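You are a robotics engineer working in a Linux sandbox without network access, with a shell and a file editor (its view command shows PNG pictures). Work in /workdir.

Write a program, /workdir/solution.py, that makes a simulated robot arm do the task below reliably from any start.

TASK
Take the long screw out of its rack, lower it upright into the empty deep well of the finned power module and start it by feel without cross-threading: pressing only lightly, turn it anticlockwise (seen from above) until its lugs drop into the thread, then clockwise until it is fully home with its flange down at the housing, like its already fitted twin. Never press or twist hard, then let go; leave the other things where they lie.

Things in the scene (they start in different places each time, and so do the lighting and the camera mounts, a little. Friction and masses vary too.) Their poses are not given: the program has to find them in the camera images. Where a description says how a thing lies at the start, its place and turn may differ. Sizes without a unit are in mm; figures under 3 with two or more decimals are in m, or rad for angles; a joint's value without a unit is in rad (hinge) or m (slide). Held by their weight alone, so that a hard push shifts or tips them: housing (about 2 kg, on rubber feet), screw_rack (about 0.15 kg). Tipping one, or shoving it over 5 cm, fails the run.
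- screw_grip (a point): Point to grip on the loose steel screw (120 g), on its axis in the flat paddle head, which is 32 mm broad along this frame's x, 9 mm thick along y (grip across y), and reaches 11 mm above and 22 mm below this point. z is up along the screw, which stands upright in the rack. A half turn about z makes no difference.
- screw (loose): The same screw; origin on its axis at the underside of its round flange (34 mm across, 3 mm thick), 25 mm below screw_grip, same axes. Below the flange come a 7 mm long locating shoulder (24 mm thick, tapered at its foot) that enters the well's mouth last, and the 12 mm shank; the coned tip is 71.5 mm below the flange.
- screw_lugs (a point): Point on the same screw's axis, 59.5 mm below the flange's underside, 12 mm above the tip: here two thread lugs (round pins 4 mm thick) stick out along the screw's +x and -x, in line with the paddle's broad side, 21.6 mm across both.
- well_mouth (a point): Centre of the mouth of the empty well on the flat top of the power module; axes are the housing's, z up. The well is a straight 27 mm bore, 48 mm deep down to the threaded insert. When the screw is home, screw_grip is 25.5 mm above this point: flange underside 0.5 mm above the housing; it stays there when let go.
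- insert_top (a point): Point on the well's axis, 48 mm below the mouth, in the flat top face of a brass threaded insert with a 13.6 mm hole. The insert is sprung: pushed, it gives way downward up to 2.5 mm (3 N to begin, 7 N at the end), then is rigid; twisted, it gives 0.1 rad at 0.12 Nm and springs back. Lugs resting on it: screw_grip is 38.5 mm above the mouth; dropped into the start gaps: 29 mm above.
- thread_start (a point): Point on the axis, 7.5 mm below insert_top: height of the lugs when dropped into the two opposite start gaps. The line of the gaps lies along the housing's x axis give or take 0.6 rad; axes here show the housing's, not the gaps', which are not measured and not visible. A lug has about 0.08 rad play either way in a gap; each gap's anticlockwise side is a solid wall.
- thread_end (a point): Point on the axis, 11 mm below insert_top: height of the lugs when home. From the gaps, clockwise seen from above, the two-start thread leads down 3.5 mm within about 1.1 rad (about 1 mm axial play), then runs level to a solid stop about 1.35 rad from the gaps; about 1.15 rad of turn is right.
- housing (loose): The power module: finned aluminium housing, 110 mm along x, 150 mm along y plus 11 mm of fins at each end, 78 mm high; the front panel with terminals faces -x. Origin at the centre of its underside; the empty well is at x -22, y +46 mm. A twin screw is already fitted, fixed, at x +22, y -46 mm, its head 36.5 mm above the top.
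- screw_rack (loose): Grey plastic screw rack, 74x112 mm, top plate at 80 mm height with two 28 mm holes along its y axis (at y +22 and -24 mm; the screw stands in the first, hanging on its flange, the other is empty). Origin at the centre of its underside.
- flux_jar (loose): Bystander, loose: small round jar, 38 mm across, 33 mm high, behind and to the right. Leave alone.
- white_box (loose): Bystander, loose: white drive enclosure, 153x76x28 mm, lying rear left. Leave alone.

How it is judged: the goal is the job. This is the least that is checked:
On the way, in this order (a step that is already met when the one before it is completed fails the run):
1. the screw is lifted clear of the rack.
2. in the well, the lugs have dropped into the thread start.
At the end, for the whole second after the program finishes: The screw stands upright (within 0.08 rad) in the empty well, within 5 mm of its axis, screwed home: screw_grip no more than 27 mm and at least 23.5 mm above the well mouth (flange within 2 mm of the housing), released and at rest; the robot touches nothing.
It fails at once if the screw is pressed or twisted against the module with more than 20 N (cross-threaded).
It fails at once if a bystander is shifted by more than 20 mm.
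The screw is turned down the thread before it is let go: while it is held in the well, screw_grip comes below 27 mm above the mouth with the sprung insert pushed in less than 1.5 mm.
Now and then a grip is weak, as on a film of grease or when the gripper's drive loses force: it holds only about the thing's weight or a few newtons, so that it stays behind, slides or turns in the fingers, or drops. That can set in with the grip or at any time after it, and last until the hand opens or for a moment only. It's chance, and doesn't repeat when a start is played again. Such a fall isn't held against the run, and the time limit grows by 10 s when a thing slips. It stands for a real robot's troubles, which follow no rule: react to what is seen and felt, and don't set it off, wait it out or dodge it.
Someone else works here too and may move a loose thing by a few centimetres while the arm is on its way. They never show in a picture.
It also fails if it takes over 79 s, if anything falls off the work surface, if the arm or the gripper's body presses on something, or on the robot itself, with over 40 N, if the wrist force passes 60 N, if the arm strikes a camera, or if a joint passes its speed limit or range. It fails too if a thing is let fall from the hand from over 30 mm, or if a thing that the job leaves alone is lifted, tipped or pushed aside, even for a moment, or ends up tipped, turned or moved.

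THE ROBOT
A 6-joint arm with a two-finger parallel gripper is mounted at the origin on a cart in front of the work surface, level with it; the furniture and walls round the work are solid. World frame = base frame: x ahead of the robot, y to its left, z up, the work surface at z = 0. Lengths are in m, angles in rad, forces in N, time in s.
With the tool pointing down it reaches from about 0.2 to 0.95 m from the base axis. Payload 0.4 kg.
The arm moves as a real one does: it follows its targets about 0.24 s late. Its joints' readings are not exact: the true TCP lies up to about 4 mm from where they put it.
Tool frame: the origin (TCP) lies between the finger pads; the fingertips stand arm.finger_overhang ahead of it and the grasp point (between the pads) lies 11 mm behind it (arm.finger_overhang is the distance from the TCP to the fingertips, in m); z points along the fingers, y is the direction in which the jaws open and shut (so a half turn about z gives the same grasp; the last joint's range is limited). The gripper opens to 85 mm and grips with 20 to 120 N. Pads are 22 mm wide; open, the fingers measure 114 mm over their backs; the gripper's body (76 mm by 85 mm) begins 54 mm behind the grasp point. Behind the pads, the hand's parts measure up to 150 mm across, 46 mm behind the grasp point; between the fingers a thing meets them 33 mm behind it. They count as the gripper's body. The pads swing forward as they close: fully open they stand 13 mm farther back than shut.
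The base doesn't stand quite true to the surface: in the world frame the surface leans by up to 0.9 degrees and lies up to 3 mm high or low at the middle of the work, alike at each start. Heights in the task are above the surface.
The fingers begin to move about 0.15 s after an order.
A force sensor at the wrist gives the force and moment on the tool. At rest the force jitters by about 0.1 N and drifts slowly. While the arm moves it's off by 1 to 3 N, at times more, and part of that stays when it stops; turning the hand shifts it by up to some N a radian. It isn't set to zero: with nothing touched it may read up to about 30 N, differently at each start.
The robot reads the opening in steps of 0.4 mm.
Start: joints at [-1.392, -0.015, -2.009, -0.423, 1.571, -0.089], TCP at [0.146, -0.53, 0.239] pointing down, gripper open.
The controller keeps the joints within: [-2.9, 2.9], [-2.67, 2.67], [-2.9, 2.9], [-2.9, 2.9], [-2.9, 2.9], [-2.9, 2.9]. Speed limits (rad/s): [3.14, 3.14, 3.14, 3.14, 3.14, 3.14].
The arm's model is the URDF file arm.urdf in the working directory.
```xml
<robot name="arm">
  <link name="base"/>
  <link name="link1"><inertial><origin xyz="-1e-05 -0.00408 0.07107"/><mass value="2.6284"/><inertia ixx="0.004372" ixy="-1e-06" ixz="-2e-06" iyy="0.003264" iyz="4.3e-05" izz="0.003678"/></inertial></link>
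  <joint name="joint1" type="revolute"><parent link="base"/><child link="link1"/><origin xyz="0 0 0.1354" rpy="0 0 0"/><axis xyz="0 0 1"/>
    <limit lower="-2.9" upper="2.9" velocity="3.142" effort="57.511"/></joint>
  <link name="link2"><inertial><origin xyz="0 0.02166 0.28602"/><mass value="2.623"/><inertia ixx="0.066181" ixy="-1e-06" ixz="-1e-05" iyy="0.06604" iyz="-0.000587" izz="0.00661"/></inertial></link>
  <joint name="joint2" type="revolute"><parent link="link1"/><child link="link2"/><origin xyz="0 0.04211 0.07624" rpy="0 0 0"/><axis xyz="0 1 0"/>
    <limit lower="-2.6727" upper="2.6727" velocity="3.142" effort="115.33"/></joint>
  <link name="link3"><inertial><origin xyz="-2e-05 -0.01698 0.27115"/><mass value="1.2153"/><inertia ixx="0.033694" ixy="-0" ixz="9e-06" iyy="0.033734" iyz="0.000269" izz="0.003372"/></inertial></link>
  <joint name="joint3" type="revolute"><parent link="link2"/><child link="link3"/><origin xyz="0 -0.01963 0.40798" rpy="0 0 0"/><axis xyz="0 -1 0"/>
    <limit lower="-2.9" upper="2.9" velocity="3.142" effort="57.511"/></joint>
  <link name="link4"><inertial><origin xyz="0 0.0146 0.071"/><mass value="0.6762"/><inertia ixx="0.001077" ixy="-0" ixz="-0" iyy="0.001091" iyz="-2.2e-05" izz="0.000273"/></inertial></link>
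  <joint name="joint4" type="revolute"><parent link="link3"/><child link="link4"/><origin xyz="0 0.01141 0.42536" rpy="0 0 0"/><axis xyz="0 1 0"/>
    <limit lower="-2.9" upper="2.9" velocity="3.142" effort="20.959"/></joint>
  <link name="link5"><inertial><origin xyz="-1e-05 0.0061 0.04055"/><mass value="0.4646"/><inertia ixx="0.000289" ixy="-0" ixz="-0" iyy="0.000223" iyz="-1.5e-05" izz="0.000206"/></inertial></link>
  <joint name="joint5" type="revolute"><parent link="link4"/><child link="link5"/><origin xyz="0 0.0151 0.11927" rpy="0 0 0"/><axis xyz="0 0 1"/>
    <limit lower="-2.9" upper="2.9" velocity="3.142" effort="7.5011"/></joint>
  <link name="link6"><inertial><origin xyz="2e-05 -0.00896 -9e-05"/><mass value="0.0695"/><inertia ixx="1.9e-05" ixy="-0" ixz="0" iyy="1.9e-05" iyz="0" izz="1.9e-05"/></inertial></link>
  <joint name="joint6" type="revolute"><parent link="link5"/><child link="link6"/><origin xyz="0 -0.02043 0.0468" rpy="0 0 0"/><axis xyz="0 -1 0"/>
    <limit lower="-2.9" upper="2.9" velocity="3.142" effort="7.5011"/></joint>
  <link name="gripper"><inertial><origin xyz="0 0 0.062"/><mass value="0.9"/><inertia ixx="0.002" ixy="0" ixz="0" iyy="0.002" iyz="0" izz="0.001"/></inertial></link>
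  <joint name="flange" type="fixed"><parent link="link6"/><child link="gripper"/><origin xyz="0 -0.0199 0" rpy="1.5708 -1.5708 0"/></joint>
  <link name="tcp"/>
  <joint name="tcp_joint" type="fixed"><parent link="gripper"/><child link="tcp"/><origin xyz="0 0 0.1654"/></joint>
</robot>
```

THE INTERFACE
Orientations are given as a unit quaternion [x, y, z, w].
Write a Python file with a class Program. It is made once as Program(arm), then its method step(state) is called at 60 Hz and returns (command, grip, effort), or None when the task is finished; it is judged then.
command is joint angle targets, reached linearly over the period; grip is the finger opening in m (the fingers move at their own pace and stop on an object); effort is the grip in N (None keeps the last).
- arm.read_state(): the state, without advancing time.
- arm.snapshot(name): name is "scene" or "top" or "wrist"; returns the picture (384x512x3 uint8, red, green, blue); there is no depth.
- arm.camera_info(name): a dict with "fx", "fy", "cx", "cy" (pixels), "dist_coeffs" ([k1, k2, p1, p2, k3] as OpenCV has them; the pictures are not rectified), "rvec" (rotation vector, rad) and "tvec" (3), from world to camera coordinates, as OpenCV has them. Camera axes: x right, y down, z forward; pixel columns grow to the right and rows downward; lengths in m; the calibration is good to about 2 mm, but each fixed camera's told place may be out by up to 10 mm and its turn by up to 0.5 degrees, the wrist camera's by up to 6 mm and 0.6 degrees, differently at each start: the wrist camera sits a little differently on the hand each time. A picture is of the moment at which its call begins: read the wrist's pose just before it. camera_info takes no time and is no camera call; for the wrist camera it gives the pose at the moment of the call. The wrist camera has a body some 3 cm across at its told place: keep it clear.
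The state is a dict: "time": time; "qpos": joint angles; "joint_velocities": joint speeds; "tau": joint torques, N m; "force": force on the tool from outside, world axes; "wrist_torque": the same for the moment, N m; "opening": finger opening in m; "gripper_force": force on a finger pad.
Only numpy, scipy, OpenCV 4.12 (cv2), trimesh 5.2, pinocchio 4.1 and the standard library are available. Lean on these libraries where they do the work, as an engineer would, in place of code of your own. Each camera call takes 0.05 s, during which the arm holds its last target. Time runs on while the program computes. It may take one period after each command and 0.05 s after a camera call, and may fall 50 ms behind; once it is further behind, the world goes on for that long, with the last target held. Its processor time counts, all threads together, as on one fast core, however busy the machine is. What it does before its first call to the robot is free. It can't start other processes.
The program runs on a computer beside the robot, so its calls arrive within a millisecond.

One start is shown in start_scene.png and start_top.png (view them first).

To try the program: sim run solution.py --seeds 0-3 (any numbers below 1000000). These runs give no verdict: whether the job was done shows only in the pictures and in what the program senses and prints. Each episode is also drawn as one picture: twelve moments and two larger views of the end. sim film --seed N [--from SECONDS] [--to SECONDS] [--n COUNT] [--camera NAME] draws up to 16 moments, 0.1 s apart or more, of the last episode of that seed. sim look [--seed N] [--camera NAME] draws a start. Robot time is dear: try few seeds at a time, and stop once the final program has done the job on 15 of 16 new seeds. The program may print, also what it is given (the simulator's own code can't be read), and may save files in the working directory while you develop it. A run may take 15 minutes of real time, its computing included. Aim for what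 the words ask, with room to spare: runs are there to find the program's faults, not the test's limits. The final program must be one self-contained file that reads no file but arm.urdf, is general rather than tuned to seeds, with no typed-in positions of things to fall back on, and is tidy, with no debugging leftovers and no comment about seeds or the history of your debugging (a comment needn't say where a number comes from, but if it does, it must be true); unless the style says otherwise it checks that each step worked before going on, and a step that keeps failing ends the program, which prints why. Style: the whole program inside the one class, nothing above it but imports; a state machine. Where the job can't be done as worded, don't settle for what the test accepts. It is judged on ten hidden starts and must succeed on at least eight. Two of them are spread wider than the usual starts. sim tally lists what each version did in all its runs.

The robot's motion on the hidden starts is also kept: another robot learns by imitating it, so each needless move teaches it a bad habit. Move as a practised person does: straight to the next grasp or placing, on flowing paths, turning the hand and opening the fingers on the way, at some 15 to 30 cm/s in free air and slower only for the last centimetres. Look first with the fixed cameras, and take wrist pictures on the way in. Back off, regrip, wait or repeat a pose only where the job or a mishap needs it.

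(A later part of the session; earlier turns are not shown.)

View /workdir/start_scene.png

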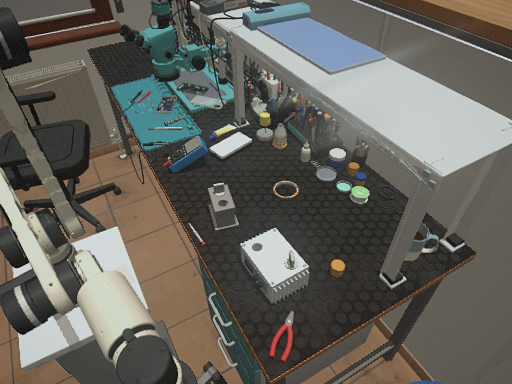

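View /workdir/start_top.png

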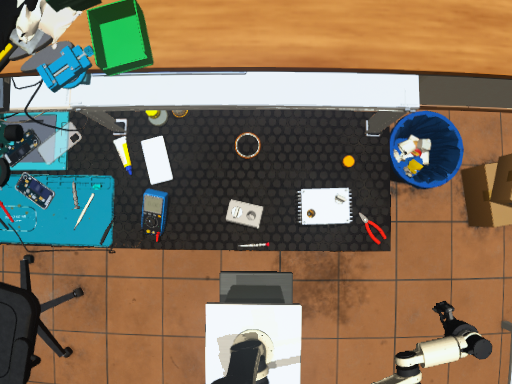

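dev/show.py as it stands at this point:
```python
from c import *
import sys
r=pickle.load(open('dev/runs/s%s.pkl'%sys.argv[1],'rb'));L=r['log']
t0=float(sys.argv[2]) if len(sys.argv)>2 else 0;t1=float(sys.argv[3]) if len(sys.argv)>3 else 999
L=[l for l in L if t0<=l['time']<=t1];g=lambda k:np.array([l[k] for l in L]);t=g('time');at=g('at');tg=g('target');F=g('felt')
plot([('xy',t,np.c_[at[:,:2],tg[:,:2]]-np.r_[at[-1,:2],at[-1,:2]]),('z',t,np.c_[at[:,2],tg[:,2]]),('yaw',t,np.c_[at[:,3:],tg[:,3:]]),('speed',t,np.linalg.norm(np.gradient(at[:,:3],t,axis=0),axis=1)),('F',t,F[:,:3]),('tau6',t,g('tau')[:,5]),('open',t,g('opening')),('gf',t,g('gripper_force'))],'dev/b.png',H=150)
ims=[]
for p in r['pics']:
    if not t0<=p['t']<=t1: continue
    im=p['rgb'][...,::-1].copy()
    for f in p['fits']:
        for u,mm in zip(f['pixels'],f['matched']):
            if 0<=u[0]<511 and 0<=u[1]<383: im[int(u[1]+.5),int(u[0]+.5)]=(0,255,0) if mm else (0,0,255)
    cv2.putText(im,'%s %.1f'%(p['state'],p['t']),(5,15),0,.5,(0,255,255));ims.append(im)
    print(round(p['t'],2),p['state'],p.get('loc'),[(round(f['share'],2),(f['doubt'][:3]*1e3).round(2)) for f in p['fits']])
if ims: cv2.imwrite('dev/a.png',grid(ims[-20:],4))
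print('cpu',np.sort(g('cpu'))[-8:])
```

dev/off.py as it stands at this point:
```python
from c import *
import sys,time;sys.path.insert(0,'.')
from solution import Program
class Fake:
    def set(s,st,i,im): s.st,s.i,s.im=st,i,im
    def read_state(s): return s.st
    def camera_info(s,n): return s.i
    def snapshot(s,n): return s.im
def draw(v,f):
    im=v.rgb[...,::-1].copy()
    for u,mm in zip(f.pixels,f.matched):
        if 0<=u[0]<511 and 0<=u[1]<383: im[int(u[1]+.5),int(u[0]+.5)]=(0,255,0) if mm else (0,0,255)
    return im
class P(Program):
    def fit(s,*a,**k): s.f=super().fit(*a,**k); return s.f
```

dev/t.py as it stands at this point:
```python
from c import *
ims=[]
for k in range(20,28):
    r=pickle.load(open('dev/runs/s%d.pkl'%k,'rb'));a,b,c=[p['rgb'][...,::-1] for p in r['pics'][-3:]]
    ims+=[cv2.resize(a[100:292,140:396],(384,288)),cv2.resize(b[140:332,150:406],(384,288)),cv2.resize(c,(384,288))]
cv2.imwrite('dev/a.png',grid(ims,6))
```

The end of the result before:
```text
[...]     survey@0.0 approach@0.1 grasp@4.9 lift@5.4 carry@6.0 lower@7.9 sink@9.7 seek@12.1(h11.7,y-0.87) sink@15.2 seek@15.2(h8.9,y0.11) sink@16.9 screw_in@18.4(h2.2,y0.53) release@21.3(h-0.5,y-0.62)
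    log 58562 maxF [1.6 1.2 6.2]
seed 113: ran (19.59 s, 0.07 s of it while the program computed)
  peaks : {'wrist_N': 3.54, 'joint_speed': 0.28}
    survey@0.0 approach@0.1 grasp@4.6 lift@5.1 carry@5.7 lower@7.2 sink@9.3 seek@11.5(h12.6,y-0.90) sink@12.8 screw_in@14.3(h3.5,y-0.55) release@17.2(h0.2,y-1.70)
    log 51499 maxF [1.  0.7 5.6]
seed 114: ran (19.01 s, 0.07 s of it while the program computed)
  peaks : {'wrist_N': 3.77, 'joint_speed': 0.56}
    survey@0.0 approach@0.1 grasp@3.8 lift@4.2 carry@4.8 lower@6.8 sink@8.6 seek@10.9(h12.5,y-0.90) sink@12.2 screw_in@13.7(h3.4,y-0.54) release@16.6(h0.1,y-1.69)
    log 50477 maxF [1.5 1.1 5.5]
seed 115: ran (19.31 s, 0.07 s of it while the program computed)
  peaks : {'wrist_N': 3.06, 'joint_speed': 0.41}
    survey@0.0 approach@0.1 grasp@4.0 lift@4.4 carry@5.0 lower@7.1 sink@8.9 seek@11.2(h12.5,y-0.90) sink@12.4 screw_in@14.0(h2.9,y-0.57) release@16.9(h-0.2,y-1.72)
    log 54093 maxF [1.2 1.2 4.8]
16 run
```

```bash
cd /workdir; python dev/show.py 109 3.5 17.5; cp dev/b.png dev/b0.png; cp dev/a.png dev/a0.png; python dev/show.py 112 9.8 21 >/dev/null; cp dev/b.png dev/b1.png;  python dev/show.py 102 11 21 >/dev/null
```

View /workdir/dev/b0.png

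View /workdir/dev/a0.png

View /workdir/dev/b1.png

```text
6.82 carry None [(np.float64(0.18), array([ 1.03,  2.38, 12.49])), (np.float64(0.68), array([0.5 , 0.98, 6.52]))]
7.13 carry None [(np.float64(0.14), array([ 0.95,  2.67, 29.56])), (np.float64(0.75), array([ 0.42,  0.75, 11.6 ]))]
7.7 carry ('housing', True, array([ 0.6112,  0.095 ,  0.0776, -0.1007])) [(np.float64(0.86), array([0.46, 0.95, 6.21])), (np.float64(0.96), array([0.17, 0.25, 0.67]))]
8.02 carry ('housing', True, array([ 0.6112,  0.095 ,  0.0786, -0.1004])) [(np.float64(1.0), array([0.36, 0.63, 6.1 ])), (np.float64(0.99), array([0.12, 0.17, 0.34]))]
8.32 carry ('housing', True, array([ 0.6111,  0.0954,  0.0785, -0.101 ])) [(np.float64(0.84), array([0.39, 0.67, 6.65])), (np.float64(0.89), array([0.12, 0.15, 0.32]))]
8.53 lower ('housing', True, array([ 0.6111,  0.0955,  0.0784, -0.1013])) [(np.float64(0.86), array([0.41, 0.68, 7.88])), (np.float64(0.9), array([0.12, 0.14, 0.3 ]))]
8.75 lower ('housing', True, array([ 0.6111,  0.0956,  0.0784, -0.1016])) [(np.float64(0.89), array([0.39, 0.69, 8.52])), (np.float64(0.88), array([0.11, 0.15, 0.3 ]))]
8.97 lower ('housing', True, array([ 0.6111,  0.0956,  0.0784, -0.1014])) [(np.float64(0.86), array([0.4 , 0.69, 8.54])), (np.float64(0.87), array([0.11, 0.15, 0.29]))]
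9.17 lower ('housing', True, array([ 0.6111,  0.0957,  0.0783, -0.1014])) [(np.float64(0.98), array([0.38, 0.67, 6.7 ])), (np.float64(0.84), array([0.11, 0.15, 0.28]))]
cpu [0.036  0.0369 0.0376 0.0383 0.0396 0.0407 0.042  0.0452]
```

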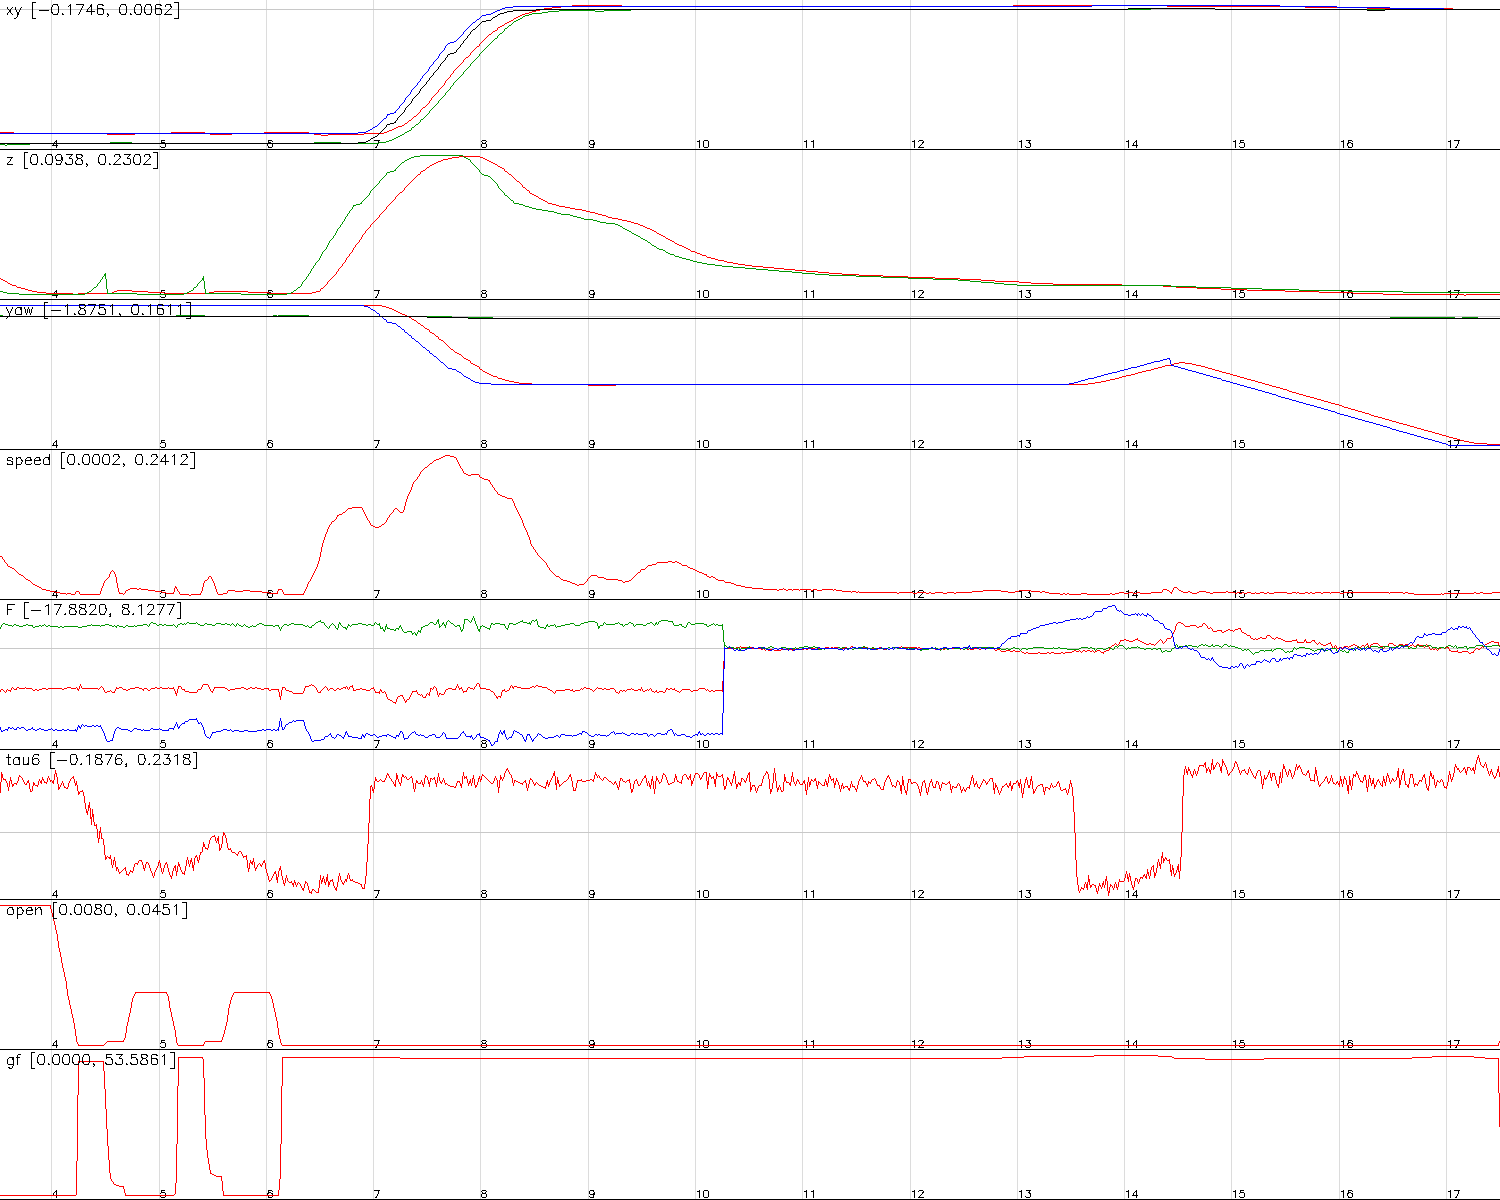

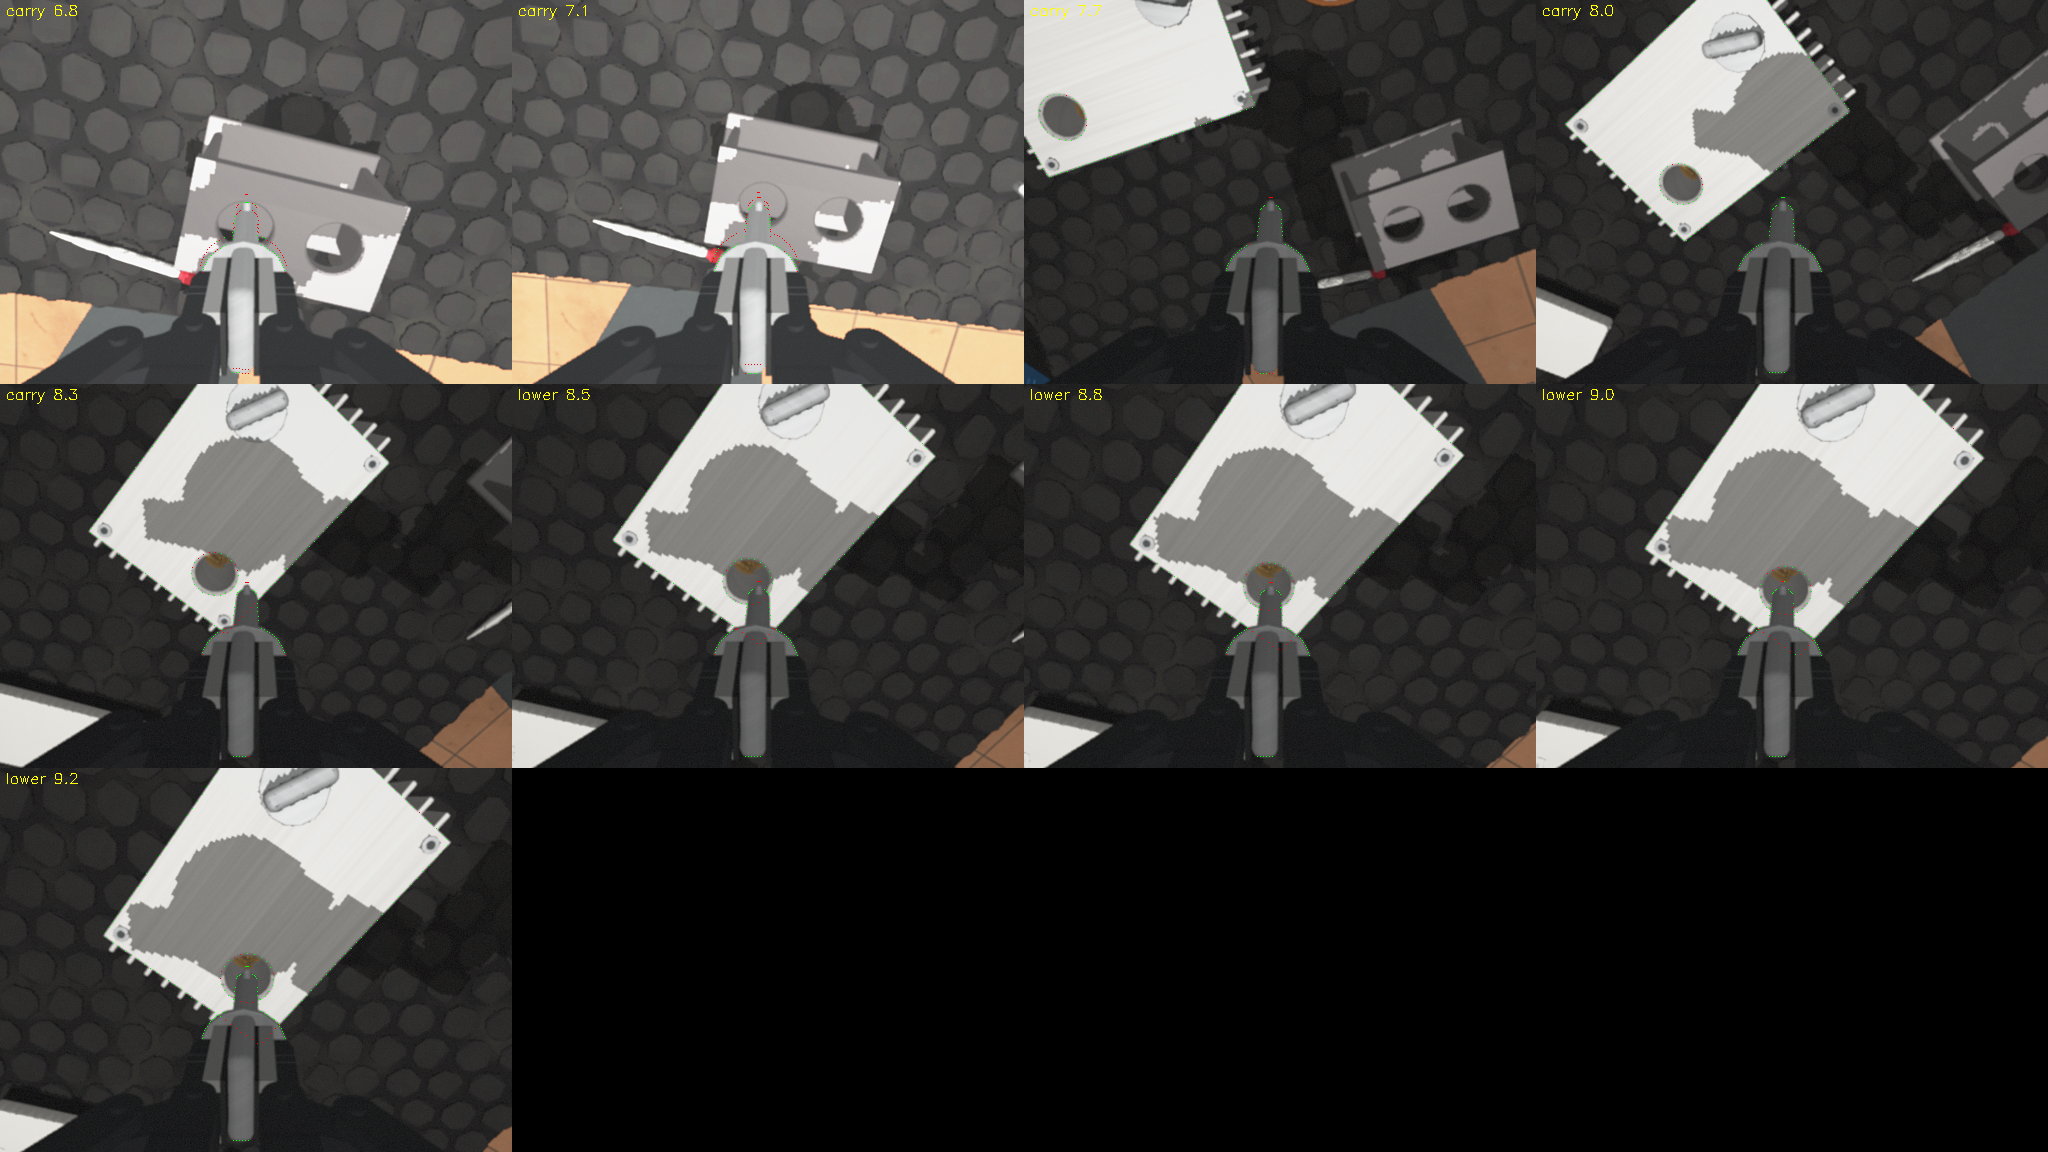

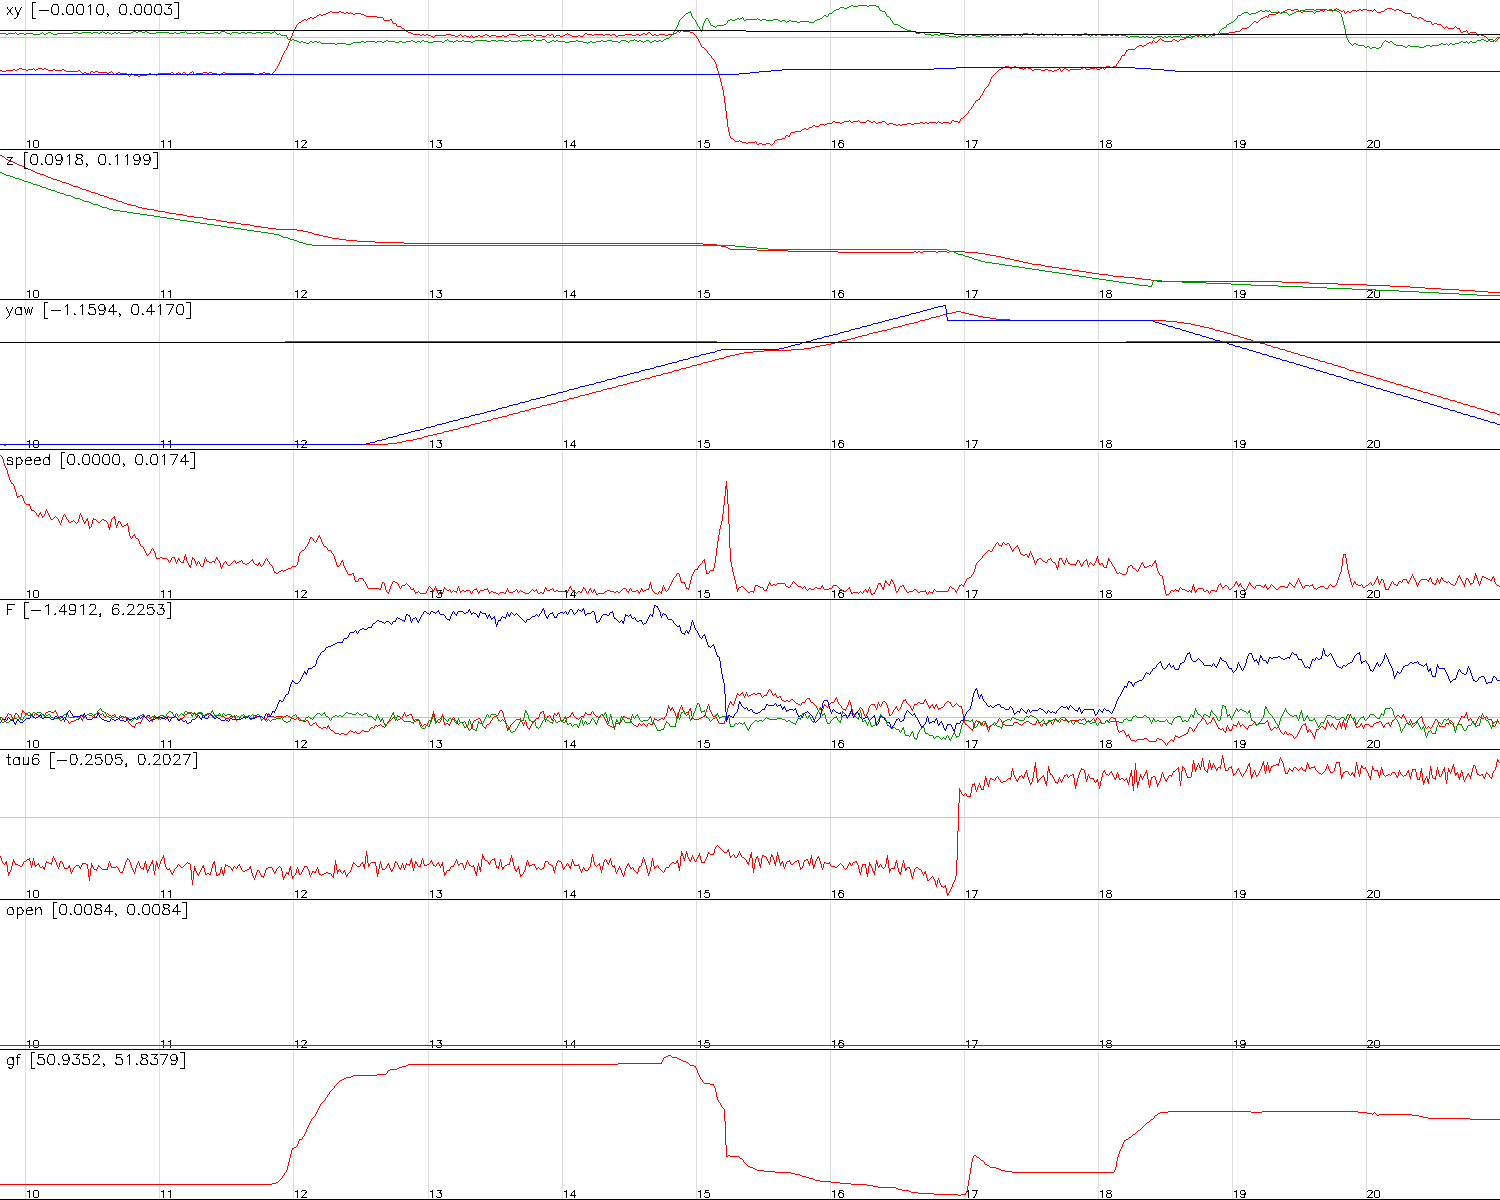

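```bash
cd /workdir; cat > dev/t.py <<'E'
from off import *
from types import SimpleNamespace as NS
def view(p): return NS(rgb=p['rgb'],grey=cv2.GaussianBlur(p['rgb'].astype('f4').mean(2),(0,0),.7),lens=p['lens'],world=p['world'],hand=p['hand'])
a=Fake();a.set(D[0]['state'],None,None);s=Program(a);V=[]
for k in [k for k in range(100,116) if k not in(102,109)]:
    r=pickle.load(open('dev/runs/s%d.pkl'%k,'rb'));V+=[(r['mount'],view(p)) for p in r['pics'] if p['state']=='carry']
def model(R,zs,xl,zp):
    return np.vstack([s.arc([0,0,-.001],R,14,False,(.4,1.4)),s.arc([0,0,-.001],R,14,False,(-1.4,-.4)),s.line([0,.006,.035],[0,.006,.06],5,False),s.line([0,-.006,.035],[0,-.006,.06],5,False),
      s.arc([0,0,zs],.006,4,False,(.5,1.2)),s.arc([0,0,zs],.006,4,False,(-1.2,-.5)),s.line([xl,-.001,.061],[xl,.001,.061],4,False),s.line([-.0152,-.003,zp],[-.0152,.003,zp],6,False)])
for g in [(.0168,.064,.0108,-.0352),(.0166,.064,.0108,-.0352),(.0168,.061,.0108,-.0352),(.0166,.061,.0100,-.0345),(.0166,.058,.0100,-.0345)]:
    M=model(*g);O=[];H=[]
    for mt,v in V:
        pl=lambda h:mt@s.transform((h[0],0,h[1]),(0,h[2],0));h0=np.array([0,.0142,0]);px,n=s.project_edges(v,pl(h0),M);o,w=s.find_edges(v,px,n,M[:,6],4);O.append(np.where(w>.4,o,np.nan))
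        H.append(s.fit(v,M,pl,h0,[.004,.008,.06],(3,2,2)).parameters)
    print(g,np.median(H,0)*1e3,np.std(H,0)*1e3);print(np.nanmedian(O,0).round(1))
E
python dev/t.py
```

```text
(0.0168, 0.064, 0.0108, -0.0352) [-0.7592 15.7122  2.9441] [0.5217 1.038  9.2631]
[ 0.2 -0.3 -0.5 -0.8 -1.  -0.8 -0.4 -0.1 -0.5 -0.9 -0.7 -0.6 -0.3  0.2  0.1 -0.4 -0.8 -0.9 -1.  -0.7 -0.3 -0.5 -0.9 -1.1 -1.1 -0.9 -0.5 -0.1 -0.1 -0.2 -0.2
 -0.1 -0.2 -0.2 -0.2 -0.2 -0.3 -0.4  2.3  2.1  1.5  0.9 -0.1  0.5  1.1  1.5 -0.7 -0.6 -0.5 -0.6  2.9  2.   1.7  1.6  1.8  2.4]
(0.0166, 0.064, 0.0108, -0.0352) [-0.3069 15.142  -2.3008] [0.4816 0.9399 9.6855]
[ 0.6  0.1 -0.1 -0.3 -0.5 -0.2  0.3  0.4 -0.  -0.3 -0.2 -0.1  0.4  0.7  0.6  0.2 -0.3 -0.4 -0.5 -0.3  0.1  0.1 -0.4 -0.5 -0.4 -0.3 -0.   0.4 -0.1 -0.2 -0.2
 -0.1 -0.2 -0.2 -0.2 -0.2 -0.3 -0.4  2.3  2.1  1.5  0.9 -0.1  0.5  1.1  1.5 -0.7 -0.6 -0.5 -0.6  2.9  2.   1.7  1.6  1.8  2.4]
(0.0168, 0.061, 0.0108, -0.0352) [-0.7206 15.6083  2.1116] [0.5355 1.1294 8.2439]
[ 0.2 -0.3 -0.5 -0.8 -1.  -0.8 -0.4 -0.1 -0.5 -0.9 -0.7 -0.6 -0.3  0.2  0.1 -0.4 -0.8 -0.9 -1.  -0.7 -0.3 -0.5 -0.9 -1.1 -1.1 -0.9 -0.5 -0.1 -0.1 -0.2 -0.2
 -0.1 -0.2 -0.2 -0.2 -0.2 -0.3 -0.4  3.7  3.2  2.2  1.5  0.   0.8  1.9  2.7 -0.7 -0.6 -0.5 -0.6  2.9  2.   1.7  1.6  1.8  2.4]
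(0.0166, 0.061, 0.01, -0.0345) [-0.2935 14.8668  8.1725] [0.4525 0.8878 8.9407]
[ 0.6  0.1 -0.1 -0.3 -0.5 -0.2  0.3  0.4 -0.  -0.3 -0.2 -0.1  0.4  0.7  0.6  0.2 -0.3 -0.4 -0.5 -0.3  0.1  0.1 -0.4 -0.5 -0.4 -0.3 -0.   0.4 -0.1 -0.2 -0.2
 -0.1 -0.2 -0.2 -0.2 -0.2 -0.3 -0.4  3.7  3.2  2.2  1.5  0.   0.8  1.9  2.7  0.6  0.9  0.9  0.9  1.3  0.4  0.3  0.3  0.3  1.3]
(0.0166, 0.058, 0.01, -0.0345) [-0.2854 14.8524  7.3939] [0.4461 0.8619 8.3269]
[ 0.6  0.1 -0.1 -0.3 -0.5 -0.2  0.3  0.4 -0.  -0.3 -0.2 -0.1  0.4  0.7  0.6  0.2 -0.3 -0.4 -0.5 -0.3  0.1  0.1 -0.4 -0.5 -0.4 -0.3 -0.   0.4 -0.1 -0.2 -0.2
 -0.1 -0.2 -0.2 -0.2 -0.2 -0.3 -0.4  nan  3.9  2.9  1.7  0.1  0.9  2.2  3.8  0.6  0.9  0.9  0.9  1.3  0.4  0.3  0.3  0.3  1.3]
/workdir/dev/t.py:15: RuntimeWarning: All-NaN slice encountered
  print(g,np.median(H,0)*1e3,np.std(H,0)*1e3);print(np.nanmedian(O,0).round(1))
```

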